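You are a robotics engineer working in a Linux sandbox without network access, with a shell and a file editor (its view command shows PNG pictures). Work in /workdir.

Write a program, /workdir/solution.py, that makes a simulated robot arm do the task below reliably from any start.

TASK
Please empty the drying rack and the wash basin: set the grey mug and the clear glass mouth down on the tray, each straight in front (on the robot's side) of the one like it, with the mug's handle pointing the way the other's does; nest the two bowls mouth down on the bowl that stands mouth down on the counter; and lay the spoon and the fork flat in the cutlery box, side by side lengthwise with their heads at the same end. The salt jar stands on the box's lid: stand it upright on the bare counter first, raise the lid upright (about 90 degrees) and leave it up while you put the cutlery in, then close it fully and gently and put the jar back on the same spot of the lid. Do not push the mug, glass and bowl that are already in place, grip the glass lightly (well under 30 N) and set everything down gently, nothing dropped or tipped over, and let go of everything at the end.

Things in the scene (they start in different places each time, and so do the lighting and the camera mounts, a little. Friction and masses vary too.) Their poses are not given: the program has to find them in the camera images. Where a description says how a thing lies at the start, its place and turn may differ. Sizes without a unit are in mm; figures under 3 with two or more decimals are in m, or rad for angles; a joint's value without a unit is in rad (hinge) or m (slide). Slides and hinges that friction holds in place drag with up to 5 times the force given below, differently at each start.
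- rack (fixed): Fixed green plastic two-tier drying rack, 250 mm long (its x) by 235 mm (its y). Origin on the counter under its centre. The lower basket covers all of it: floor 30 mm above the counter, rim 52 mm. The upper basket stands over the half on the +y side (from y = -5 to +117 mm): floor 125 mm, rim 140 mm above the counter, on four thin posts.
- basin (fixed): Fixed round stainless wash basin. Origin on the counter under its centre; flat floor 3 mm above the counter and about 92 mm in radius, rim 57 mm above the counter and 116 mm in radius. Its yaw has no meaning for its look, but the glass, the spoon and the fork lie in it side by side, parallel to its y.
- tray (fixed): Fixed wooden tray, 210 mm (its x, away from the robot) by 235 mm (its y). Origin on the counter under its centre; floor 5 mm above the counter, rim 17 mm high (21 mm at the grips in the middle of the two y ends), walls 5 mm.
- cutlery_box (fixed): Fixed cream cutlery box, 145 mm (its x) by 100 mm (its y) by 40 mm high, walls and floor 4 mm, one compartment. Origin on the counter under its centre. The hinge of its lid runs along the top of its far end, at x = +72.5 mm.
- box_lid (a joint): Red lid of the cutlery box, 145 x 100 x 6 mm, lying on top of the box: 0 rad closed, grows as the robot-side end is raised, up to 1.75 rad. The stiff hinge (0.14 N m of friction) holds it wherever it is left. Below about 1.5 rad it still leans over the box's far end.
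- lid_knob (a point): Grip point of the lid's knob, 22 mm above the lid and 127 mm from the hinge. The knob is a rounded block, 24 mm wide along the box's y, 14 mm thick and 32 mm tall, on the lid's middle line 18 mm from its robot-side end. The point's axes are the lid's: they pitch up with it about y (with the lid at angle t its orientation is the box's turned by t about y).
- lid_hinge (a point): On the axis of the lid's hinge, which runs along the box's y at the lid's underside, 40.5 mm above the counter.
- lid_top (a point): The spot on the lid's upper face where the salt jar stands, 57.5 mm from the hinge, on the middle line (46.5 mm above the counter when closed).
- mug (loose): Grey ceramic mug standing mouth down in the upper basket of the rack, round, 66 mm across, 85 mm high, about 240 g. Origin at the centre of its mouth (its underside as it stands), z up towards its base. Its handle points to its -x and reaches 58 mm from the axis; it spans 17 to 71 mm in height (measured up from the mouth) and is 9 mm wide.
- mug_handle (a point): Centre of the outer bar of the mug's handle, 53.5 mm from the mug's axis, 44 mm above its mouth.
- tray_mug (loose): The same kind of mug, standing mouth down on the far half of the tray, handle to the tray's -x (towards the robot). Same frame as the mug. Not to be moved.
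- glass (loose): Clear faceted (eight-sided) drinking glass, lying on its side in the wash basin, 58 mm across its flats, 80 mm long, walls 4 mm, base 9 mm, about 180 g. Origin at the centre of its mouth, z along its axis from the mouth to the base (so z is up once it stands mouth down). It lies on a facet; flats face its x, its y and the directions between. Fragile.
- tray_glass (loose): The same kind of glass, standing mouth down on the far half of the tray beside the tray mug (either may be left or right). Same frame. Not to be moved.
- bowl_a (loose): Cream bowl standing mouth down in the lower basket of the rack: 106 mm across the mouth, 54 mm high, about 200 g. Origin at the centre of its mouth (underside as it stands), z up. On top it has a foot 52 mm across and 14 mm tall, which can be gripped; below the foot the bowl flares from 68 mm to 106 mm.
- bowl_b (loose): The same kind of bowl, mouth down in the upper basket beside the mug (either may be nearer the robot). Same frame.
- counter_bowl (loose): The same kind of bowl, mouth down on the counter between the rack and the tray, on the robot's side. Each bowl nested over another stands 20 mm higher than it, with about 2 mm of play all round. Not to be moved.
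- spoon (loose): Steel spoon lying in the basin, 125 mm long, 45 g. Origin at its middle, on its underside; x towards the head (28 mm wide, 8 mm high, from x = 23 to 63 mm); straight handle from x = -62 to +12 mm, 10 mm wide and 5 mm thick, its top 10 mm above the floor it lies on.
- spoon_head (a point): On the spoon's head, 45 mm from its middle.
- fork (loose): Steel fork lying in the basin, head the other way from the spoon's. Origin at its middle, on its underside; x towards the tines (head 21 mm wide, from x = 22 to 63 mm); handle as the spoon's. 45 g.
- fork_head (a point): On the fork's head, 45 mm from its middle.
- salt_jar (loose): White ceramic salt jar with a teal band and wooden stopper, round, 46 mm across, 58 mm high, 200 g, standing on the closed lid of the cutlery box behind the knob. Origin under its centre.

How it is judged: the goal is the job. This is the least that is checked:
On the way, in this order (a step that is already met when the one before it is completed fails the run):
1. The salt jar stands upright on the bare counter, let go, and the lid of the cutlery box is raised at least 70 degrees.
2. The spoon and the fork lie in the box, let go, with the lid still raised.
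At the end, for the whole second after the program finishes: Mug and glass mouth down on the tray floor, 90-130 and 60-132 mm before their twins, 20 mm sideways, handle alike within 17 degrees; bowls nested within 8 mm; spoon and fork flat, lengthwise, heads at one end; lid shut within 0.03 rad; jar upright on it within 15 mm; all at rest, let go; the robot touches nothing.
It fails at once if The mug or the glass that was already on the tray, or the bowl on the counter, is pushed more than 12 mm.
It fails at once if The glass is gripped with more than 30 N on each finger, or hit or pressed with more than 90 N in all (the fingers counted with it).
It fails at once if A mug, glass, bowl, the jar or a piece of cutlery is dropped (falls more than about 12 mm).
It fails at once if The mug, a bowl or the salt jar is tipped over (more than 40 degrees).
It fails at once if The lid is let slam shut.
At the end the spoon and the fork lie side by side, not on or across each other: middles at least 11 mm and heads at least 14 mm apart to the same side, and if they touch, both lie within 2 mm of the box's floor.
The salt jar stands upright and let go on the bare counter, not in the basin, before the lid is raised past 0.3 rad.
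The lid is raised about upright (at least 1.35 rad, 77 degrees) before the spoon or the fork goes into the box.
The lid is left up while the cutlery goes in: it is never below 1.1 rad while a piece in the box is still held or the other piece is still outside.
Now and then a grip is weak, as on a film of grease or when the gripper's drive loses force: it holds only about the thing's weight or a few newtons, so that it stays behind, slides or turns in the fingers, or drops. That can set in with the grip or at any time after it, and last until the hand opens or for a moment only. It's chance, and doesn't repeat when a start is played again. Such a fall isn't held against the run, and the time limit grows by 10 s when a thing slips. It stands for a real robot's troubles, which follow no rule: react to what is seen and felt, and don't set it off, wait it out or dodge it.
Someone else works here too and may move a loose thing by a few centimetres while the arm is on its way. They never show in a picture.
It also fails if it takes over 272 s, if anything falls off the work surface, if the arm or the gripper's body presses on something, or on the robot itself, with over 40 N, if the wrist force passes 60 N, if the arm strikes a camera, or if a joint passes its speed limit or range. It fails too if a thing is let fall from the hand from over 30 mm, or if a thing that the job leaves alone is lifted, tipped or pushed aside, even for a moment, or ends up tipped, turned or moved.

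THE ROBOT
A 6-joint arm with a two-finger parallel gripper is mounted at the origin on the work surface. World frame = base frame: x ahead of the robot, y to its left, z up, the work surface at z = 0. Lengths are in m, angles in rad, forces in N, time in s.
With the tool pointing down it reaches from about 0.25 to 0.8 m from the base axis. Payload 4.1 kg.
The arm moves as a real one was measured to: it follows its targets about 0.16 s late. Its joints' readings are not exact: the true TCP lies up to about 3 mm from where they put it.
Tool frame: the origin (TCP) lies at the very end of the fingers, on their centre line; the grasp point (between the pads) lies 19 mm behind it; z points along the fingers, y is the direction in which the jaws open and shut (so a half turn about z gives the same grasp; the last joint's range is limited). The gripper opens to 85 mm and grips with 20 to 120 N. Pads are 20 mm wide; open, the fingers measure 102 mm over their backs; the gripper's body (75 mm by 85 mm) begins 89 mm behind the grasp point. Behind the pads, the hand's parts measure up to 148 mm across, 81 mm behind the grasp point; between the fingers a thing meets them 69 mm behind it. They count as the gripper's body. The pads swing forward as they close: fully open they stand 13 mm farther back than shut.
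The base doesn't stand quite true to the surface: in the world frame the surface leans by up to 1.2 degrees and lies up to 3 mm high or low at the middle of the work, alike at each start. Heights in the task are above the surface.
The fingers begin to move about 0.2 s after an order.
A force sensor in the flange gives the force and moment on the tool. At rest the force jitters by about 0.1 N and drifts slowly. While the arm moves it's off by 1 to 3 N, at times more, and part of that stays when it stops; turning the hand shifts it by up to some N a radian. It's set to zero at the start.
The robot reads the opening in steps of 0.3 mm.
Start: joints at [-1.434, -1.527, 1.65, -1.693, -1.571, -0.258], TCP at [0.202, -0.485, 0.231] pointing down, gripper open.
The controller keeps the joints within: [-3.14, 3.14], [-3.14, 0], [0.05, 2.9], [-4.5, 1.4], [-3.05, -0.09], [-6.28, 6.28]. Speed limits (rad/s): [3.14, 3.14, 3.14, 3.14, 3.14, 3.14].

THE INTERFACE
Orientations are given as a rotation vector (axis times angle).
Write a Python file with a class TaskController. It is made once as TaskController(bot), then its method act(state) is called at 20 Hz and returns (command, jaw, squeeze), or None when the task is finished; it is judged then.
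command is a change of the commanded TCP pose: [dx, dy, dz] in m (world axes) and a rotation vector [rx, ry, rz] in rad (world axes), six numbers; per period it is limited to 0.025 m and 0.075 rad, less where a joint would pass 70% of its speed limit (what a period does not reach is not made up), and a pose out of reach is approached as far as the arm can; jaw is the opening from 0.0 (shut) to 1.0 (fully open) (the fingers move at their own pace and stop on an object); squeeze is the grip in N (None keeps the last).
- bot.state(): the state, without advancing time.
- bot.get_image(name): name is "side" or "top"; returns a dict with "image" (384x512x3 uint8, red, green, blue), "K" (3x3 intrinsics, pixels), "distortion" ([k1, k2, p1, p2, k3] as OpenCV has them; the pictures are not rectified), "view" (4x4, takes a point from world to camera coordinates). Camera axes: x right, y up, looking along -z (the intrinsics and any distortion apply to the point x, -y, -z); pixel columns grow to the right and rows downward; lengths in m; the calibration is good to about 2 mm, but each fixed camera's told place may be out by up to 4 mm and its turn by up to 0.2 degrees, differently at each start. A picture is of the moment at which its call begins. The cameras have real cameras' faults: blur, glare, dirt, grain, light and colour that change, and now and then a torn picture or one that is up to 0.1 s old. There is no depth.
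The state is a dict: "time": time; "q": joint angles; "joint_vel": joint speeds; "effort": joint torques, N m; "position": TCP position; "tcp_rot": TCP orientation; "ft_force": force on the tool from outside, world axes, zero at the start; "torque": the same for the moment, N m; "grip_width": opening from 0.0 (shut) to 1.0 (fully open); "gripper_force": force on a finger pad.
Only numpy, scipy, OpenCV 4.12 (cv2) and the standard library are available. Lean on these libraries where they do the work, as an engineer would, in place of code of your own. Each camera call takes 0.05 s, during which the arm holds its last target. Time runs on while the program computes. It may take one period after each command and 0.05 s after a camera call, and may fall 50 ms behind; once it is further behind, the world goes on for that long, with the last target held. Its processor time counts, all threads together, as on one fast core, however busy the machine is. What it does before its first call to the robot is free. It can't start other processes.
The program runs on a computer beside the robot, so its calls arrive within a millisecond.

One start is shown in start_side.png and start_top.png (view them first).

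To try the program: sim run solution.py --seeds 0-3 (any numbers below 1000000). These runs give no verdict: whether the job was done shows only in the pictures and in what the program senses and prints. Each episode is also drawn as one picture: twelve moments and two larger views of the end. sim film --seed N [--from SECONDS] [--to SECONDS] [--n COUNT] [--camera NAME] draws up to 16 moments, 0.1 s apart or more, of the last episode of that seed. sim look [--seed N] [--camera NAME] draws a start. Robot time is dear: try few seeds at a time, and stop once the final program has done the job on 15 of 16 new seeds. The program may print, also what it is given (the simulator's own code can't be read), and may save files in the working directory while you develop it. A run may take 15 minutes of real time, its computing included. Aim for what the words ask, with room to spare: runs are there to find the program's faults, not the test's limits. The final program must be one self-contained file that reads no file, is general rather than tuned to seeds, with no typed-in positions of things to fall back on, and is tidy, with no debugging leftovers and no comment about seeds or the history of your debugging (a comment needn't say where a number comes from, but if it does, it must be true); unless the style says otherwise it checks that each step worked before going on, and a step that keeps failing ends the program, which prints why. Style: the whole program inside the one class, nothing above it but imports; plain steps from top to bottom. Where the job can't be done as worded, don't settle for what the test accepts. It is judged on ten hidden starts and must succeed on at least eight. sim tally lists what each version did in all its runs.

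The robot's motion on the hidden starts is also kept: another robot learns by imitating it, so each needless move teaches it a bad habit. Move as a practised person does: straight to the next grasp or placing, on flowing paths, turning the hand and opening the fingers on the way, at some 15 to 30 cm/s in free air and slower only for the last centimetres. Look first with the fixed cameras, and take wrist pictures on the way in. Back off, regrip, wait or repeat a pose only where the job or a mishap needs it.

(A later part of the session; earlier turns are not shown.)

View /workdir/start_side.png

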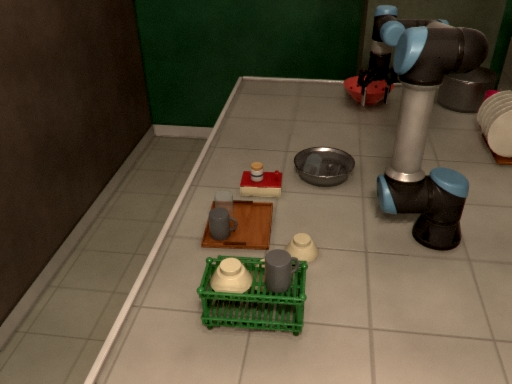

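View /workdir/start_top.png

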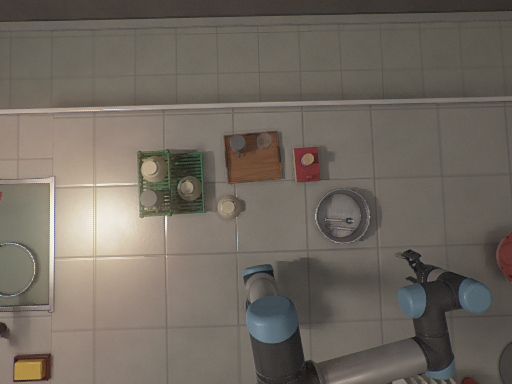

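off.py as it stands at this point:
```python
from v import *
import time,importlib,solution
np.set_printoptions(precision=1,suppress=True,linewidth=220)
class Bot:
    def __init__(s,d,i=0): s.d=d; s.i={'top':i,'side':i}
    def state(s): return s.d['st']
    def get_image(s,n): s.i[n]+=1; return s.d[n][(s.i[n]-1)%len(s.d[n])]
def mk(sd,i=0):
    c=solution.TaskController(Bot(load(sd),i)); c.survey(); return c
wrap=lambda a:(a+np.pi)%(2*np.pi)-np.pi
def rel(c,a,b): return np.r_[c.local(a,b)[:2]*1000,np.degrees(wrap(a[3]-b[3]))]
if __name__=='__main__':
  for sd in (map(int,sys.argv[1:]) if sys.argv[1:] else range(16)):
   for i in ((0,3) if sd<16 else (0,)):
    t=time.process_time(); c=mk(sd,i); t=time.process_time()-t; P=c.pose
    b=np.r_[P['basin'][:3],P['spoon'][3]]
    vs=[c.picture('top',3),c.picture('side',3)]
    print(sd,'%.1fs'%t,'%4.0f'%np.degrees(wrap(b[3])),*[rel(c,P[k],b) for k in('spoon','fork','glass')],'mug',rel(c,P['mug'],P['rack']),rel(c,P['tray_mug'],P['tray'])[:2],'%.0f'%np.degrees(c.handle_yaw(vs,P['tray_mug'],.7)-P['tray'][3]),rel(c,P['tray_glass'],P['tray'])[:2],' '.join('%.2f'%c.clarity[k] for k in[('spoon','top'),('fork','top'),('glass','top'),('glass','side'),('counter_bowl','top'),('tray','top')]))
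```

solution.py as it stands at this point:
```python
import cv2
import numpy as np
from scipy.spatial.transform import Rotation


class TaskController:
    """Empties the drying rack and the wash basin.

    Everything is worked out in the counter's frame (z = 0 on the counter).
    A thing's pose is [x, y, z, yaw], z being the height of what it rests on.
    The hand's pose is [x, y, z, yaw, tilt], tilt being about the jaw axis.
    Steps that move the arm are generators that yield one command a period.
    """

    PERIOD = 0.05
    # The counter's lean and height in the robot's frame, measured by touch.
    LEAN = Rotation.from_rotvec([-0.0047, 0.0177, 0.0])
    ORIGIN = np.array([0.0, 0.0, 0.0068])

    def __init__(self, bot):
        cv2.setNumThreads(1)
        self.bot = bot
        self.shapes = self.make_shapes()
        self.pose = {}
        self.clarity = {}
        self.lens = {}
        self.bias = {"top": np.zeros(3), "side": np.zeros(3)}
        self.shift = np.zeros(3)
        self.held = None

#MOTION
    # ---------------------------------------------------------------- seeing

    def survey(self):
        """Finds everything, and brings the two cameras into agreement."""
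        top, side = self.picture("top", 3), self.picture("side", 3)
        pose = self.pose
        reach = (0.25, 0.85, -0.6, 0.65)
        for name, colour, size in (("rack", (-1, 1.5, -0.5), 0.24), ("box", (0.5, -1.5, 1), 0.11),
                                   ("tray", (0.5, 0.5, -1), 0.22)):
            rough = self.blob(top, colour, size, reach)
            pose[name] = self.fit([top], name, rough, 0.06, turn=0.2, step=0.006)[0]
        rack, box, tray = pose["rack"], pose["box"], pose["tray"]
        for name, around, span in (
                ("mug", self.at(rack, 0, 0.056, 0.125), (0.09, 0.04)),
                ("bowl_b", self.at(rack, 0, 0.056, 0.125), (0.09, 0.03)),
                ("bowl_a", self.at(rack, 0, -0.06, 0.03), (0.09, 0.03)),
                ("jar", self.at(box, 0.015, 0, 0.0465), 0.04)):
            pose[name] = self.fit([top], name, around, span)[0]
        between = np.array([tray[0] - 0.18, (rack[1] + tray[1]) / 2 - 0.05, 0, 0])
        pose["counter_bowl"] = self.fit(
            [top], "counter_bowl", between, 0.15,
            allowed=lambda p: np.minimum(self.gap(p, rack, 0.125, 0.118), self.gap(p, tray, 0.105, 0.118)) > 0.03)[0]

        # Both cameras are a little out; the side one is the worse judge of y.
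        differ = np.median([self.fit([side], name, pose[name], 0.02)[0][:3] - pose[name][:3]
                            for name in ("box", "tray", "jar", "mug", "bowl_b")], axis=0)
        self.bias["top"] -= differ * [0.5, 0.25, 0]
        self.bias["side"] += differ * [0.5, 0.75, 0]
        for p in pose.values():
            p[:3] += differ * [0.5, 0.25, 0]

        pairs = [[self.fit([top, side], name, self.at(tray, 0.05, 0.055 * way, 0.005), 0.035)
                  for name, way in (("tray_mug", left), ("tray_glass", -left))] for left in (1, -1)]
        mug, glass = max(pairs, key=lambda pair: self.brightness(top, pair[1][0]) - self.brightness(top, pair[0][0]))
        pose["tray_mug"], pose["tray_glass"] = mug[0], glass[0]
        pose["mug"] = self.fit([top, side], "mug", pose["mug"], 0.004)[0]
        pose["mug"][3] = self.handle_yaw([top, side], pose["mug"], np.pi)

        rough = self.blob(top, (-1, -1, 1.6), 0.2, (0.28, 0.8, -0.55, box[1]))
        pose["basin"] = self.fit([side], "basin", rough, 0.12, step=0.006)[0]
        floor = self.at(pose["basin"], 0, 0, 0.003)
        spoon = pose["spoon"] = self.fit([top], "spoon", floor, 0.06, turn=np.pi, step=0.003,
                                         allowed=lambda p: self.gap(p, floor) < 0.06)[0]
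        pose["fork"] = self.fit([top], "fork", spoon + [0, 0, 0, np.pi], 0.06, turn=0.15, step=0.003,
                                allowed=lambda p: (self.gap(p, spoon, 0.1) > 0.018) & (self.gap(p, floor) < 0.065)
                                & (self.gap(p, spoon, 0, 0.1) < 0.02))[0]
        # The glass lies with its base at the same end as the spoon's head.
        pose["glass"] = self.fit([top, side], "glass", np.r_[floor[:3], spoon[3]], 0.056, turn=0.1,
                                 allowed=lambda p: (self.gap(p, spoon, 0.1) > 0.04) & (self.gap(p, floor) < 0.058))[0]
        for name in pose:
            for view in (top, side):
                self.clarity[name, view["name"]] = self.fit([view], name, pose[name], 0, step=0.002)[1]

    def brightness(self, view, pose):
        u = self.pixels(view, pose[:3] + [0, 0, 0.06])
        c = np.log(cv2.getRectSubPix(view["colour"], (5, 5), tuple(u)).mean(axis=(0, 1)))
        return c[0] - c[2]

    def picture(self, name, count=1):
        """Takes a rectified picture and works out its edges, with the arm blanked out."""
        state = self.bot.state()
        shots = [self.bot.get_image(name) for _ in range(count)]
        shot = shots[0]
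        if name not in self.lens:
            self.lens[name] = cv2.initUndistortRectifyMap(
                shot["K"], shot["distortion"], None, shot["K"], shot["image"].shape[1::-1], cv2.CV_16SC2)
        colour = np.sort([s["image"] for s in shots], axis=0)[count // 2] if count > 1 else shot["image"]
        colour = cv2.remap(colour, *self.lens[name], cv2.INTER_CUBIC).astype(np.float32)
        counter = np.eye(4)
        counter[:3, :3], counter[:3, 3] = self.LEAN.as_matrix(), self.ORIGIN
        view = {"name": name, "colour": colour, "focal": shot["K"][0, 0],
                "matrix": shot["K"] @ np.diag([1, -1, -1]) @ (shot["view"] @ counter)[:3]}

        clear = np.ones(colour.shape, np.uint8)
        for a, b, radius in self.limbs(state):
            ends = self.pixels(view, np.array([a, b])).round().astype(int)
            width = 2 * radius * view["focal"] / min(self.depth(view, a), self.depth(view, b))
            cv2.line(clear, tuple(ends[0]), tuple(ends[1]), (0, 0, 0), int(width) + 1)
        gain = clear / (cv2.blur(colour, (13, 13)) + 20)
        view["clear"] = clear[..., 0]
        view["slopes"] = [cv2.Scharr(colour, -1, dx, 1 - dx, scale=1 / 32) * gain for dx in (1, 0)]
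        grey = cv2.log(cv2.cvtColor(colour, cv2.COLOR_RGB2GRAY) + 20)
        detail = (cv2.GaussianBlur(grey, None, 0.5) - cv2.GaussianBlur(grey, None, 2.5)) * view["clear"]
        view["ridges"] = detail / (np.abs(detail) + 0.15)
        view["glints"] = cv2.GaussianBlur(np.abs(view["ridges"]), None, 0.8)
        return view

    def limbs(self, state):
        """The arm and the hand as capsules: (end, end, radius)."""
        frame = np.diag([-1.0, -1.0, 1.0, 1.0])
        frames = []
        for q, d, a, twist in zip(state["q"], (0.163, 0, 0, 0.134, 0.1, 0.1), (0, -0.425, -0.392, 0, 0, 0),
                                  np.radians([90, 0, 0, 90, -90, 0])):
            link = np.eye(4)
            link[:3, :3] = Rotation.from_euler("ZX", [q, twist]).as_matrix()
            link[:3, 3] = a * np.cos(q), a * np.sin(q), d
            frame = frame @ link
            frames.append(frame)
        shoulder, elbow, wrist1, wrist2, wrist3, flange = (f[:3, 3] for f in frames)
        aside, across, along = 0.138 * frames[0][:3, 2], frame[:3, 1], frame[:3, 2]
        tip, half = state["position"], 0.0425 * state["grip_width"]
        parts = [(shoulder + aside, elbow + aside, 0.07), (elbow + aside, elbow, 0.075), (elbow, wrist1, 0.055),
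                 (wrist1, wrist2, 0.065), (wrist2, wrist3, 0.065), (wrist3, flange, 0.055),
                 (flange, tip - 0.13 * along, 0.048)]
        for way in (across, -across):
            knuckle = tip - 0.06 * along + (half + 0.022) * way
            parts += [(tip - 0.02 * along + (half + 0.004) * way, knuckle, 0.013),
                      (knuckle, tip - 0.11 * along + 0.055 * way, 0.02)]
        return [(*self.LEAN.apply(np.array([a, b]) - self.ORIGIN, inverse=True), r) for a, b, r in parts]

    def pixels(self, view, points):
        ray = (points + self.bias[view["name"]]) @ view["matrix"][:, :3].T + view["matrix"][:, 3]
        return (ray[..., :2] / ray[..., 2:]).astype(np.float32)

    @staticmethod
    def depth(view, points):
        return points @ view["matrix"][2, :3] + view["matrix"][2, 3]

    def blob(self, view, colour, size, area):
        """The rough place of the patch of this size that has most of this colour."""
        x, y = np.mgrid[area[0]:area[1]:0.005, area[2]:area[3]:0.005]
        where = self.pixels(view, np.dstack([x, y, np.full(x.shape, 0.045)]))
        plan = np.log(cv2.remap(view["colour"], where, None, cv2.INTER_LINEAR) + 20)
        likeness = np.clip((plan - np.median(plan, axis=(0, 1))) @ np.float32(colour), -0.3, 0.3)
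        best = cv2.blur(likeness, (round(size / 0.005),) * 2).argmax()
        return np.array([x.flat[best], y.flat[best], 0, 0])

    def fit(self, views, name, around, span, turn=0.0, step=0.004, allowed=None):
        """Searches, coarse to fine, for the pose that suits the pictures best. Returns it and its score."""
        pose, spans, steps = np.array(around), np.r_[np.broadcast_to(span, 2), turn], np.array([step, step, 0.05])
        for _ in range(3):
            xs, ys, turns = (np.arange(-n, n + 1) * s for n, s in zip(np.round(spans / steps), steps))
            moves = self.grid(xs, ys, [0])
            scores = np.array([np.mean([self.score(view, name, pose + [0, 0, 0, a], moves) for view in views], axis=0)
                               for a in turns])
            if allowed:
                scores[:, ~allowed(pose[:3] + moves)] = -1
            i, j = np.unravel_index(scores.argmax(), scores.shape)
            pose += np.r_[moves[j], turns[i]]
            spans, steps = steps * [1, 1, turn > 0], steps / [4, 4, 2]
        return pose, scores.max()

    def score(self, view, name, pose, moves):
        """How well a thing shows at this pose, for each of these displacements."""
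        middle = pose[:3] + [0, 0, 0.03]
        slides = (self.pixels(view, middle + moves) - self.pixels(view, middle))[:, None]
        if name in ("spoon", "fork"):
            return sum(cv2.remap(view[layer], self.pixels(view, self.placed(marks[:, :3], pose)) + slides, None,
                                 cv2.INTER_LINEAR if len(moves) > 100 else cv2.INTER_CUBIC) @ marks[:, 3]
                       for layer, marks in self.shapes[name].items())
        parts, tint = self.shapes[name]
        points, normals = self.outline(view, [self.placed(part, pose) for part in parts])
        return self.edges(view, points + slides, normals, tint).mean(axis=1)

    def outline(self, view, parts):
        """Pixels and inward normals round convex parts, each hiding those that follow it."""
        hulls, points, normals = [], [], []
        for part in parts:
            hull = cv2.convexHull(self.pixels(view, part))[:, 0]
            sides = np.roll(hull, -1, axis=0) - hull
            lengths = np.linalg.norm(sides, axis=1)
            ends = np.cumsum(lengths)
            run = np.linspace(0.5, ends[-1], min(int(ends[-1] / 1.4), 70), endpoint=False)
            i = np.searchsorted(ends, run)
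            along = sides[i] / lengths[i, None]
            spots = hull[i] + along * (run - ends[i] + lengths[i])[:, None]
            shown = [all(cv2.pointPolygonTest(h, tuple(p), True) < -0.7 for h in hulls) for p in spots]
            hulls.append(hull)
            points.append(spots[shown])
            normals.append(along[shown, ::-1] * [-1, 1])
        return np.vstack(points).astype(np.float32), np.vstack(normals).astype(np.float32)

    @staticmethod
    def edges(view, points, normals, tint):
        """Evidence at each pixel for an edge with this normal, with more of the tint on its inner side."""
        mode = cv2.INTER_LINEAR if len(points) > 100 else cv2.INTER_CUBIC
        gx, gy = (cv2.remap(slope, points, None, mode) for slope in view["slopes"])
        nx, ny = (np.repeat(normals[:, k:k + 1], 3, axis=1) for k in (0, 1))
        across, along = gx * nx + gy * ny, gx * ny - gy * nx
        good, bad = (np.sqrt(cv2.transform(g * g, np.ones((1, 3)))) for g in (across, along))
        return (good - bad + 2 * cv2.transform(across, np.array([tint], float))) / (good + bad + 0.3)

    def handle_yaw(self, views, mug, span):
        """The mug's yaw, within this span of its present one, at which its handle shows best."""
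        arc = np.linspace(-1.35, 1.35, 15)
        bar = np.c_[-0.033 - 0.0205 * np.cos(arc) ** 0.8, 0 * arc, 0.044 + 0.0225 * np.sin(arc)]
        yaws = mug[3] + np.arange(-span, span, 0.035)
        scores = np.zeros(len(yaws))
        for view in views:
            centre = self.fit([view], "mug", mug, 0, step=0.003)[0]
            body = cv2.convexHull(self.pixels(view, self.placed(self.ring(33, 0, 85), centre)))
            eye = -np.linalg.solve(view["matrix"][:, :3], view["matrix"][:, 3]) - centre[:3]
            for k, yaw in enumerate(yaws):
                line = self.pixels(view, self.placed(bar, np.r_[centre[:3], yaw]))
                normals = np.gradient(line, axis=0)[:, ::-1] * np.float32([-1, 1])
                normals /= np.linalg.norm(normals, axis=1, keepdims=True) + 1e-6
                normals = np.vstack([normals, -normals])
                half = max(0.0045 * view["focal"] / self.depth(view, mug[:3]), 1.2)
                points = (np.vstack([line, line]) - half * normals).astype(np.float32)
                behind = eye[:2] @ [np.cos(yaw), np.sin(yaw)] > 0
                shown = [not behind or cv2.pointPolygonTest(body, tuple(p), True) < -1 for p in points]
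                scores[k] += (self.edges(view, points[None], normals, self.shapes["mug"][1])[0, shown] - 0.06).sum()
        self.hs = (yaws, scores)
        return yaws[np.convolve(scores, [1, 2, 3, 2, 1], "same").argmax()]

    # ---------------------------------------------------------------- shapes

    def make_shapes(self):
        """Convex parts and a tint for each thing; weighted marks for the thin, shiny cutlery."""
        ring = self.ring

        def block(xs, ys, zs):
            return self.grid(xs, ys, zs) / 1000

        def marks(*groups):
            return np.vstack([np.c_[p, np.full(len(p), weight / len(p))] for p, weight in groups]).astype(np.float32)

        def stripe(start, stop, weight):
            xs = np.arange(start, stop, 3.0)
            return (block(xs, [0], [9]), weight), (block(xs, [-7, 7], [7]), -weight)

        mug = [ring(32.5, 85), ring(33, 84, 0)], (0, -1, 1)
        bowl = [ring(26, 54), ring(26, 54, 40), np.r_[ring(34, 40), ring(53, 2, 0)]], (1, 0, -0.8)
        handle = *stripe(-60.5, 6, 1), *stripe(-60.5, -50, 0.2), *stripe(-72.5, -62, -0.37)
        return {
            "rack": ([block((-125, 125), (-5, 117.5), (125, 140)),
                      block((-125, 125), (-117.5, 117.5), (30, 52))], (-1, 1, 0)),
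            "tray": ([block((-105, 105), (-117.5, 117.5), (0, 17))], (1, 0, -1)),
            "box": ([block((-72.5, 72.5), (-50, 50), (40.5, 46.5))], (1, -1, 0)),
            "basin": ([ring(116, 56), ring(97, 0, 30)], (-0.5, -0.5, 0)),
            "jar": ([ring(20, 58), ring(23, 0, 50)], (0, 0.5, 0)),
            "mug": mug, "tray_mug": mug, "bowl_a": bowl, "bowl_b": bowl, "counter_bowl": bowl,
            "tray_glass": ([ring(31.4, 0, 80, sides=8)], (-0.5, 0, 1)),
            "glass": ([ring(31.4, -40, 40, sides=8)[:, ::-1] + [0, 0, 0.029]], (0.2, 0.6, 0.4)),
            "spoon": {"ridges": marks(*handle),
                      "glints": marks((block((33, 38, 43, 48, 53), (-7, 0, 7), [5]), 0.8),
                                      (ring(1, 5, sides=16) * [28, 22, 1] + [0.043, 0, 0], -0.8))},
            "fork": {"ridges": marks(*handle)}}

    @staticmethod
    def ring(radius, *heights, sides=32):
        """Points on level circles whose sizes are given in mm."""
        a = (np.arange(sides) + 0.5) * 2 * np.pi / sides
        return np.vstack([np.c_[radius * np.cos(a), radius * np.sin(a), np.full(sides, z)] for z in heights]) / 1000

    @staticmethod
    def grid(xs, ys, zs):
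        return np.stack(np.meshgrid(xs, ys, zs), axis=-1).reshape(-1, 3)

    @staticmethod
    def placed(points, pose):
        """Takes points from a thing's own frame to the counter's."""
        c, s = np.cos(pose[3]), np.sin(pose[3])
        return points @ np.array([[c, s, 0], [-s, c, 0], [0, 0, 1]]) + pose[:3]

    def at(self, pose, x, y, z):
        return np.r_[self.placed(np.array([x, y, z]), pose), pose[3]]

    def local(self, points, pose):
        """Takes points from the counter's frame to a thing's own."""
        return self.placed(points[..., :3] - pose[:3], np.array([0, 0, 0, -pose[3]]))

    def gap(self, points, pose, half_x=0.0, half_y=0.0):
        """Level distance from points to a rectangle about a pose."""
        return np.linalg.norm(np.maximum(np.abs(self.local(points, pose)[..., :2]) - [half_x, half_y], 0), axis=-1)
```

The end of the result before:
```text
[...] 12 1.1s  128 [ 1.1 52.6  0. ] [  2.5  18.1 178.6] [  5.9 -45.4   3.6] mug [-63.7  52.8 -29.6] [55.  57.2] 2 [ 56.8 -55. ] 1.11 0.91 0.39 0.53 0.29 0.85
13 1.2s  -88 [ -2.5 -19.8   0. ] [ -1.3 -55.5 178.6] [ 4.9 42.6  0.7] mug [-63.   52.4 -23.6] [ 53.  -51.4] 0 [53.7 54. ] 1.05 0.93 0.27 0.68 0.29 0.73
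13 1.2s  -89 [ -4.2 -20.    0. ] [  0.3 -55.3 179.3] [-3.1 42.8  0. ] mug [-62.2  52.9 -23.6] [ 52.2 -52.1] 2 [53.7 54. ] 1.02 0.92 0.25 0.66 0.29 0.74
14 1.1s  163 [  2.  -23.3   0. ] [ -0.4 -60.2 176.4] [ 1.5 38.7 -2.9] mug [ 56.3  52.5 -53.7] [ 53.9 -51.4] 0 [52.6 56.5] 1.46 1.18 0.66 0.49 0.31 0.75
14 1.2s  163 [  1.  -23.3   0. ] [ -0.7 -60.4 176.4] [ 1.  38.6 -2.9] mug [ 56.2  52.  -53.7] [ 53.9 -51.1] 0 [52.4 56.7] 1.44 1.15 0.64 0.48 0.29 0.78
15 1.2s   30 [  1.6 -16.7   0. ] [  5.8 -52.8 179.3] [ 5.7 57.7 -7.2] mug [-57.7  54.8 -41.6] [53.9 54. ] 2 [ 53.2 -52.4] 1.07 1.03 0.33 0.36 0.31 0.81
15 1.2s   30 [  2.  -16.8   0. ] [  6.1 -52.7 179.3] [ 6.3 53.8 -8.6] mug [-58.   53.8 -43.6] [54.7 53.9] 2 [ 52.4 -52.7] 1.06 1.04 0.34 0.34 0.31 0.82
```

```bash
cd /workdir; cat > ed.py <<'E'
def rep(*pairs,f='solution.py'):
    s=open(f).read()
    for a,b in pairs:
        assert s.count(a)==1,(s.count(a),a)
        s=s.replace(a,b)
    open(f,'w').write(s)
def cut(a,b,new,f='solution.py'):
    s=open(f).read(); assert s.count(a)==1,(s.count(a),a); i=s.index(a); j=s.index(b,i+1)
    open(f,'w').write(s[:i]+new+s[j:])
E
python3 - <<'E'
from ed import *
cut("    def survey(","    def picture(",'''    def survey(self):
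        """Finds everything, and brings the two cameras into agreement."""
        both = top, side = self.picture("top", 3), self.picture("side", 3)
        pose = self.pose
        reach = (0.25, 0.85, -0.6, 0.65)
        for name, colour, size in (("rack", (-1, 1.5, -0.5), 0.24), ("box", (0.5, -1.5, 1), 0.11)):
            pose[name] = self.fit([top], name, self.blob(top, colour, size, reach), 0.06, turn=0.2, step=0.006)[0]
        rack, box = pose["rack"], pose["box"]
        for name, around, span in (("mug", self.at(rack, 0, 0.056, 0.125), (0.09, 0.03)),
                                   ("bowl_b", self.at(rack, 0, 0.056, 0.125), (0.09, 0.03)),
                                   ("bowl_a", self.at(rack, 0, -0.06, 0.03), (0.09, 0.03)),
                                   ("jar", self.at(box, 0.015, 0, 0.0465), 0.04)):
            pose[name] = self.fit([top], name, around, span)[0]

        # Both cameras are a little out; the side one is the worse judge of y.
        differ = np.median([self.fit([side], name, pose[name], 0.02)[0][:3] - pose[name][:3]
                            for name in ("rack", "box", "jar", "mug", "bowl_b")], axis=0)
        self.bias["top"] -= differ * [0.5, 0.25, 0]
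        self.bias["side"] += differ * [0.5, 0.75, 0]
        for p in pose.values():
            p[:3] += differ * [0.5, 0.25, 0]

        pose["mug"] = self.fit(both, "mug", pose["mug"], 0.004)[0]
        pose["mug"][3] = self.handle_yaw(both, pose["mug"], np.pi)
        rough = self.blob(top, (0.5, 0.5, -1), 0.22, reach)
        tray = pose["tray"] = self.fit(both, "tray", rough, 0.084, turn=0.1, step=0.007)[0]
        # The tray's wood shows through the glass and not through the mug.
        slots = sorted((self.at(tray, 0.05, y, 0.005) for y in (-0.055, 0.055)), key=lambda p: self.warmth(top, p))
        for name, slot in zip(("tray_mug", "tray_glass"), slots):
            pose[name] = self.fit(both, name, slot, 0.03)[0]
        between = np.array([tray[0] - 0.18, (rack[1] + tray[1]) / 2 - 0.05, 0, 0])
        pose["counter_bowl"] = self.fit([top], "counter_bowl", between, 0.14, allowed=lambda p: (
            (self.gap(p, rack, 0.125, 0.118) > 0.03) & (self.gap(p, tray, 0.105, 0.118) > 0.03)))[0]

        rough = self.blob(top, (-1, -1, 1.6), 0.2, (*reach[:3], box[1]))
        rough = self.fit([side], "basin_rim", rough, 0.15, step=0.006)[0]
        pose["basin"] = self.fit([top], "basin", rough, 0.012, step=0.003)[0]
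        floor = self.at(pose["basin"], 0, 0, 0.003)
        spoon = pose["spoon"] = self.fit([top], "spoon", floor, 0.036, turn=np.pi, step=0.003,
                                         allowed=lambda p: self.gap(p, floor) < 0.036)[0]
        pose["fork"] = self.fit([top], "fork", spoon + [0, 0, 0, np.pi], 0.06, turn=0.15, step=0.003, allowed=lambda p: (
            (self.gap(p, spoon, 0.1, 0) > 0.018) & (self.gap(p, spoon, 0, 0.1) < 0.02) & (self.gap(p, floor) < 0.065)))[0]
        # The glass lies with its base at the same end as the spoon's head.
        floor[3] = (spoon[3] + pose["fork"][3] - np.pi) / 2
        pose["glass"] = self.fit(both, "glass", floor, 0.052, turn=0.02, allowed=lambda p: (
            (self.gap(p, spoon, 0.1, 0) > 0.04) & (self.gap(p, floor) < 0.058)))[0]
        for name in pose:
            for view in both:
                self.clarity[name, view["name"]] = self.fit([view], name, pose[name], 0, step=0.002)[1]

    def warmth(self, view, pose):
        """How much redder than blue the picture is at the top of a mug or a glass standing here."""
        spot = self.pixels(view, pose[:3] + [0, 0, 0.07])
        red, _, blue = cv2.getRectSubPix(view["colour"], (7, 7), tuple(spot)).mean(axis=(0, 1))
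        return red / blue

''')
rep(('''            "basin": ([ring(116, 56), ring(97, 0, 30)], (-0.5, -0.5, 0)),
''','''            "basin_rim": ([ring(116, 56), ring(97, 0, 30)], (-0.5, -0.5, 0)),
            "basin": {"ridges": marks((ring(92, 3, sides=64), -1), (ring(85, 3, sides=64), 0.6), (ring(99, 3, sides=64), 0.4))},
'''),('if name in ("spoon", "fork"):\n            return sum','if isinstance(self.shapes[name], dict):\n            return sum'),
('''        return self.edges(view, points + slides, normals, tint).mean(axis=1)
''','''        evidence = self.edges(view, points + slides, normals, tint)
        if name == "glass" and view["name"] == "side" and self.gap(pose, self.pose["basin"]) < 0.1:
            window = np.zeros(view["clear"].shape, np.uint8)
            opening = self.pixels(view, self.placed(self.ring(102, 57), self.pose["basin"]))
            cv2.fillConvexPoly(window, opening.round().astype(np.int32), 1)
            evidence *= cv2.remap(window, points + slides, None, cv2.INTER_NEAREST)
        return evidence.mean(axis=1)
'''))
E
export OPENBLAS_NUM_THREADS=1; python3 off.py; cat > h.py <<'E'
from off import *
T=[]
for sd in (4,5,9,12,13,7,0,1):
    c=mk(sd); v=c.picture('top',3); m=c.pose['mug']; u=c.pixels(v,m[:3]+[0,0,.04]).round().astype(int)
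    im=v['colour'][u[1]-20:u[1]+20,u[0]-22:u[0]+22]; L=np.log(im+10); ref=L[18:22,13:19].mean((0,1)); L=L-ref
    g=L[...,1]-(L[...,0]+L[...,2])/2
    up=lambda a:cv2.resize(a,None,fx=10,fy=10,interpolation=cv2.INTER_CUBIC)
    pl=np.zeros((400,440,3)); y,s=c.hs
    cv2.polylines(pl,[np.c_[np.arange(len(s))*440/len(s),300-s*40].astype(np.int32)],False,(255,255,255)); pl[300]=99;pl[:,::55]=99
    T.append(np.hstack([up(np.exp(L)*170),up(np.dstack([255-g*700]*3)),pl]))
save('pics/h.png',np.hstack([np.vstack(T[:4]),np.vstack(T[4:])]))
E
python3 h.py
```

View /workdir/pics/h.png

```text
0 0.8s  172 [  0.9 -26.4   0. ] [   3.8  -60.1 -180. ] [-1.9 43.7  2.1] mug [-59.2  55.3  30.6] [54.5 55.2] 0 [ 52.1 -58.3] 1.41 1.06 0.43 0.47 0.34 0.74
0 0.8s  172 [  0.9 -26.4   0. ] [   4.2  -59.8 -180. ] [-1.9 43.7  1.4] mug [-59.4  54.8  30.6] [54.8 55.2] 0 [ 52.1 -58.3] 1.43 1.06 0.43 0.46 0.34 0.74
1 0.7s   57 [  8.1 -20.2   0. ] [   4.3  -55.6 -180. ] [ 2.5 38.7  0. ] mug [-56.4  53.6 -55.7] [ 55.5 -54.8] 0 [51.5 55.2] 1.08 1.15 0.48 0.45 0.31 0.86
1 0.8s   57 [  8.3 -19.9   0. ] [   4.1  -55.3 -180. ] [ 2.4 39.3  0. ] mug [-56.4  53.8 -55.7] [ 55.5 -54.8] 0 [51.5 55. ] 1.07 1.14 0.49 0.45 0.31 0.86
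2 0.8s  -33 [ -0.3 -17.4   0. ] [  1.8 -51.8 178.6] [-1.2 44.2 -0.7] mug [-62.2  53.7 -23.6] [ 53.2 -52.2] 0 [54.  57.3] 1.19 1.12 0.64 0.59 0.30 0.77
2 0.8s  -33 [ -0.2 -17.3   0. ] [  1.2 -51.5 178.6] [-1.1 44.  -1.4] mug [-61.9  53.5 -23.6] [ 53.5 -52. ] 0 [54.  57.5] 1.18 1.12 0.62 0.61 0.30 0.77
3 0.8s  -72 [ -4.6 -16.3   0. ] [  -1.6  -49.9 -178.6] [-6.2 47.1  1.4] mug [-61.4  52.1 -63.7] [ 53.1 -53.5] 0 [54.6 56.6] 1.11 1.21 0.47 0.71 0.30 0.83
3 0.8s  -72 [ -4.3 -16.    0. ] [  -2.   -49.5 -178.6] [-6.4 47.4  1.4] mug [-62.1  51.3 -61.7] [ 52.9 -53.5] 0 [54.4 56.6] 1.04 1.12 0.46 0.71 0.31 0.84
4 0.8s  -39 [  2.  -16.1   0. ] [ -2.2 -49.1 178.6] [-0.6 46.1  0. ] mug [ 59.4  55.  -75.7] [53.3 59.5] 0 [ 51.6 -50.8] 1.17 1.15 0.60 0.70 0.29 0.90
4 0.8s  -39 [  1.5 -16.3   0. ] [ -2.9 -49.4 178.6] [-0.4 46.2 -0.7] mug [58.2 58.4 94.7] [52.8 58.7] 0 [ 52.  -51.5] 1.17 1.14 0.60 0.70 0.30 0.89
5 0.8s  -78 [ -1.7 -18.2   0. ] [  -2.5  -53.5 -178.6] [-6.1 43.7  2.9] mug [-61.9  52.9  84.7] [53.  55.2] -2 [ 52.8 -55.6] 1.34 0.98 0.51 0.83 0.35 0.81
5 0.8s  -78 [ -2.4 -18.5   0. ] [  -3.7  -53.8 -178.6] [-7.4 43.5  2.9] mug [-61.7  52.9  84.7] [53.  55.4] -4 [ 52.8 -55.3] 1.34 1.00 0.52 0.83 0.35 0.81
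6 0.8s   35 [ -4.8 -23.2   0. ] [  -5.3  -55.4 -177.1] [-7.5 40.1  2.9] mug [ 58.3  54.  -55.7] [51.2 54.4] 0 [ 54.6 -56.8] 1.17 1.27 0.39 0.55 0.30 0.87
6 0.8s   35 [ -4.6 -23.1   0. ] [  -4.8  -55.8 -176.4] [-7.8 41.5 -0.4] mug [ 58.7  53.2 -55.7] [51.  54.2] 2 [ 54.6 -57.3] 1.18 1.26 0.44 0.51 0.32 0.87
7 0.8s -153 [ -4.9 -22.4   0. ] [ -6.2 -56.8 175. ] [-0.7 42.1 -3.2] mug [-60.8  54.5  20.5] [53.6 58.4] 4 [ 51.3 -56.4] 1.34 1.03 0.49 0.72 0.38 0.83
7 0.8s -153 [ -4.8 -22.5   0. ] [ -5.4 -56.7 175.7] [-1.  42.5 -2.1] mug [-60.8  54.5  20.5] [54.1 58.2] 4 [ 51.8 -56.4] 1.32 1.01 0.48 0.71 0.38 0.83
8 0.8s   44 [  7.  -18.4   0. ] [ -0.1 -52.1 179.3] [ 4.7 44.1  2.5] mug [55.9 56.1 18.5] [ 56.7 -57.9] 0 [52.7 55.9] 1.26 0.96 0.33 0.52 0.36 0.83
8 0.7s   44 [  7.4 -18.5   0. ] [  0.9 -52.4 179.3] [ 4.5 43.9  2.5] mug [55.6 55.6 18.5] [ 56.7 -58.4] 0 [53.  55.6] 1.27 0.96 0.34 0.52 0.37 0.85
9 0.8s -122 [  3.1 -20.3   0. ] [  -3.3  -54.1 -176.4] [-4.  44.5  2.5] mug [-62.   55.8 -25.6] [ 52.8 -52.7] 0 [53.6 56.3] 1.03 0.86 0.50 0.42 0.31 0.84
9 0.8s -120 [  3.3 -18.9   0. ] [  -3.5  -53.1 -177.9] [-3.  44.3 -0.4] mug [-61.3  55.5 -23.6] [ 54.4 -51.1] 0 [52.2 55.9] 1.15 0.88 0.50 0.44 0.29 0.83
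10 0.8s -143 [ -3.3 -22.2   0. ] [  -9.3  -55.9 -180. ] [-6.8 39.6 -0.7] mug [-61.8  54.  -25.6] [52.2 57.3] 2 [ 53.4 -53.4] 1.45 1.27 0.38 0.79 0.33 0.90
10 0.8s -143 [ -2.7 -21.8   0. ] [  -8.5  -55.4 -180. ] [-5.  40.7  0. ] mug [-62.1  52.8 -25.6] [52.2 57.1] 2 [ 53.4 -52.6] 1.44 1.25 0.38 0.82 0.34 0.91
11 0.8s  -62 [  0.2 -19.8   0. ] [   5.9  -52.2 -177.9] [-3.4 45.2  2.5] mug [ 61.1  54.1 -13.6] [52.5 59. ] -2 [ 53.8 -51. ] 1.13 1.25 0.44 0.47 0.38 0.95
11 0.8s  -62 [  0.  -19.6   0. ] [   5.4  -52.4 -178.6] [-1.9 45.4  2.1] mug [ 61.2  53.4 -15.6] [53.  58.5] -2 [ 53.  -51.8] 1.12 1.27 0.43 0.49 0.38 0.93
12 0.8s  -52 [  2.3 -20.    0. ] [   3.   -55.  -179.3] [-1.7 44.3  2.5] mug [-61.9  53.4 -29.6] [55.  56.5] 2 [ 56.3 -55.8] 1.02 1.12 0.38 0.49 0.33 0.89
12 0.8s  -52 [  3.2 -19.5   0. ] [   1.1  -54.7 -180. ] [-1.  44.2  2.9] mug [-63.   53.6 -29.6] [55.  56.2] 2 [ 56.  -56.3] 1.01 1.12 0.39 0.43 0.29 0.85
13 0.8s  -88 [ -2.3 -18.1   0. ] [ -0.1 -53.8 178.6] [-1.3 45.1 -0.7] mug [-62.2  53.1 -23.6] [ 53.2 -51.4] 0 [53.7 54. ] 1.05 0.93 0.22 0.62 0.29 0.73
13 0.8s  -89 [ -3.4 -18.1   0. ] [  1.1 -53.5 179.3] [-2.1 44.6  0.4] mug [-62.2  52.9 -23.6] [ 52.2 -52.1] 2 [53.7 54. ] 1.02 0.92 0.25 0.61 0.29 0.74
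14 0.8s  163 [  1.4 -20.6   0. ] [ -1.  -57.5 176.4] [ 0.7 41.9 -3.2] mug [ 56.2  52.  -53.7] [ 54.2 -51.1] 0 [52.4 56.7] 1.46 1.18 0.66 0.49 0.31 0.75
14 0.8s  163 [  0.8 -20.8   0. ] [ -0.5 -57.8 176.4] [ 0.9 41.4 -2.5] mug [ 56.3  51.  -53.7] [ 53.7 -50.9] 0 [52.1 56.7] 1.44 1.15 0.64 0.48 0.29 0.78
15 0.8s   29 [  4.3 -16.4   0. ] [   8.4  -52.  -180. ] [ 7.4 52.4  0. ] mug [-58.   55.3 -41.6] [54.2 53.7] 4 [ 53.1 -53.2] 1.07 1.03 0.29 0.38 0.31 0.81
15 0.8s   30 [  3.6 -16.2   0. ] [   7.9  -52.5 -180. ] [ 8.2 52.1 -0.7] mug [-57.7  54.3 -41.6] [54.2 54.2] 4 [ 53.2 -52.4] 1.06 1.04 0.29 0.38 0.31 0.81
```

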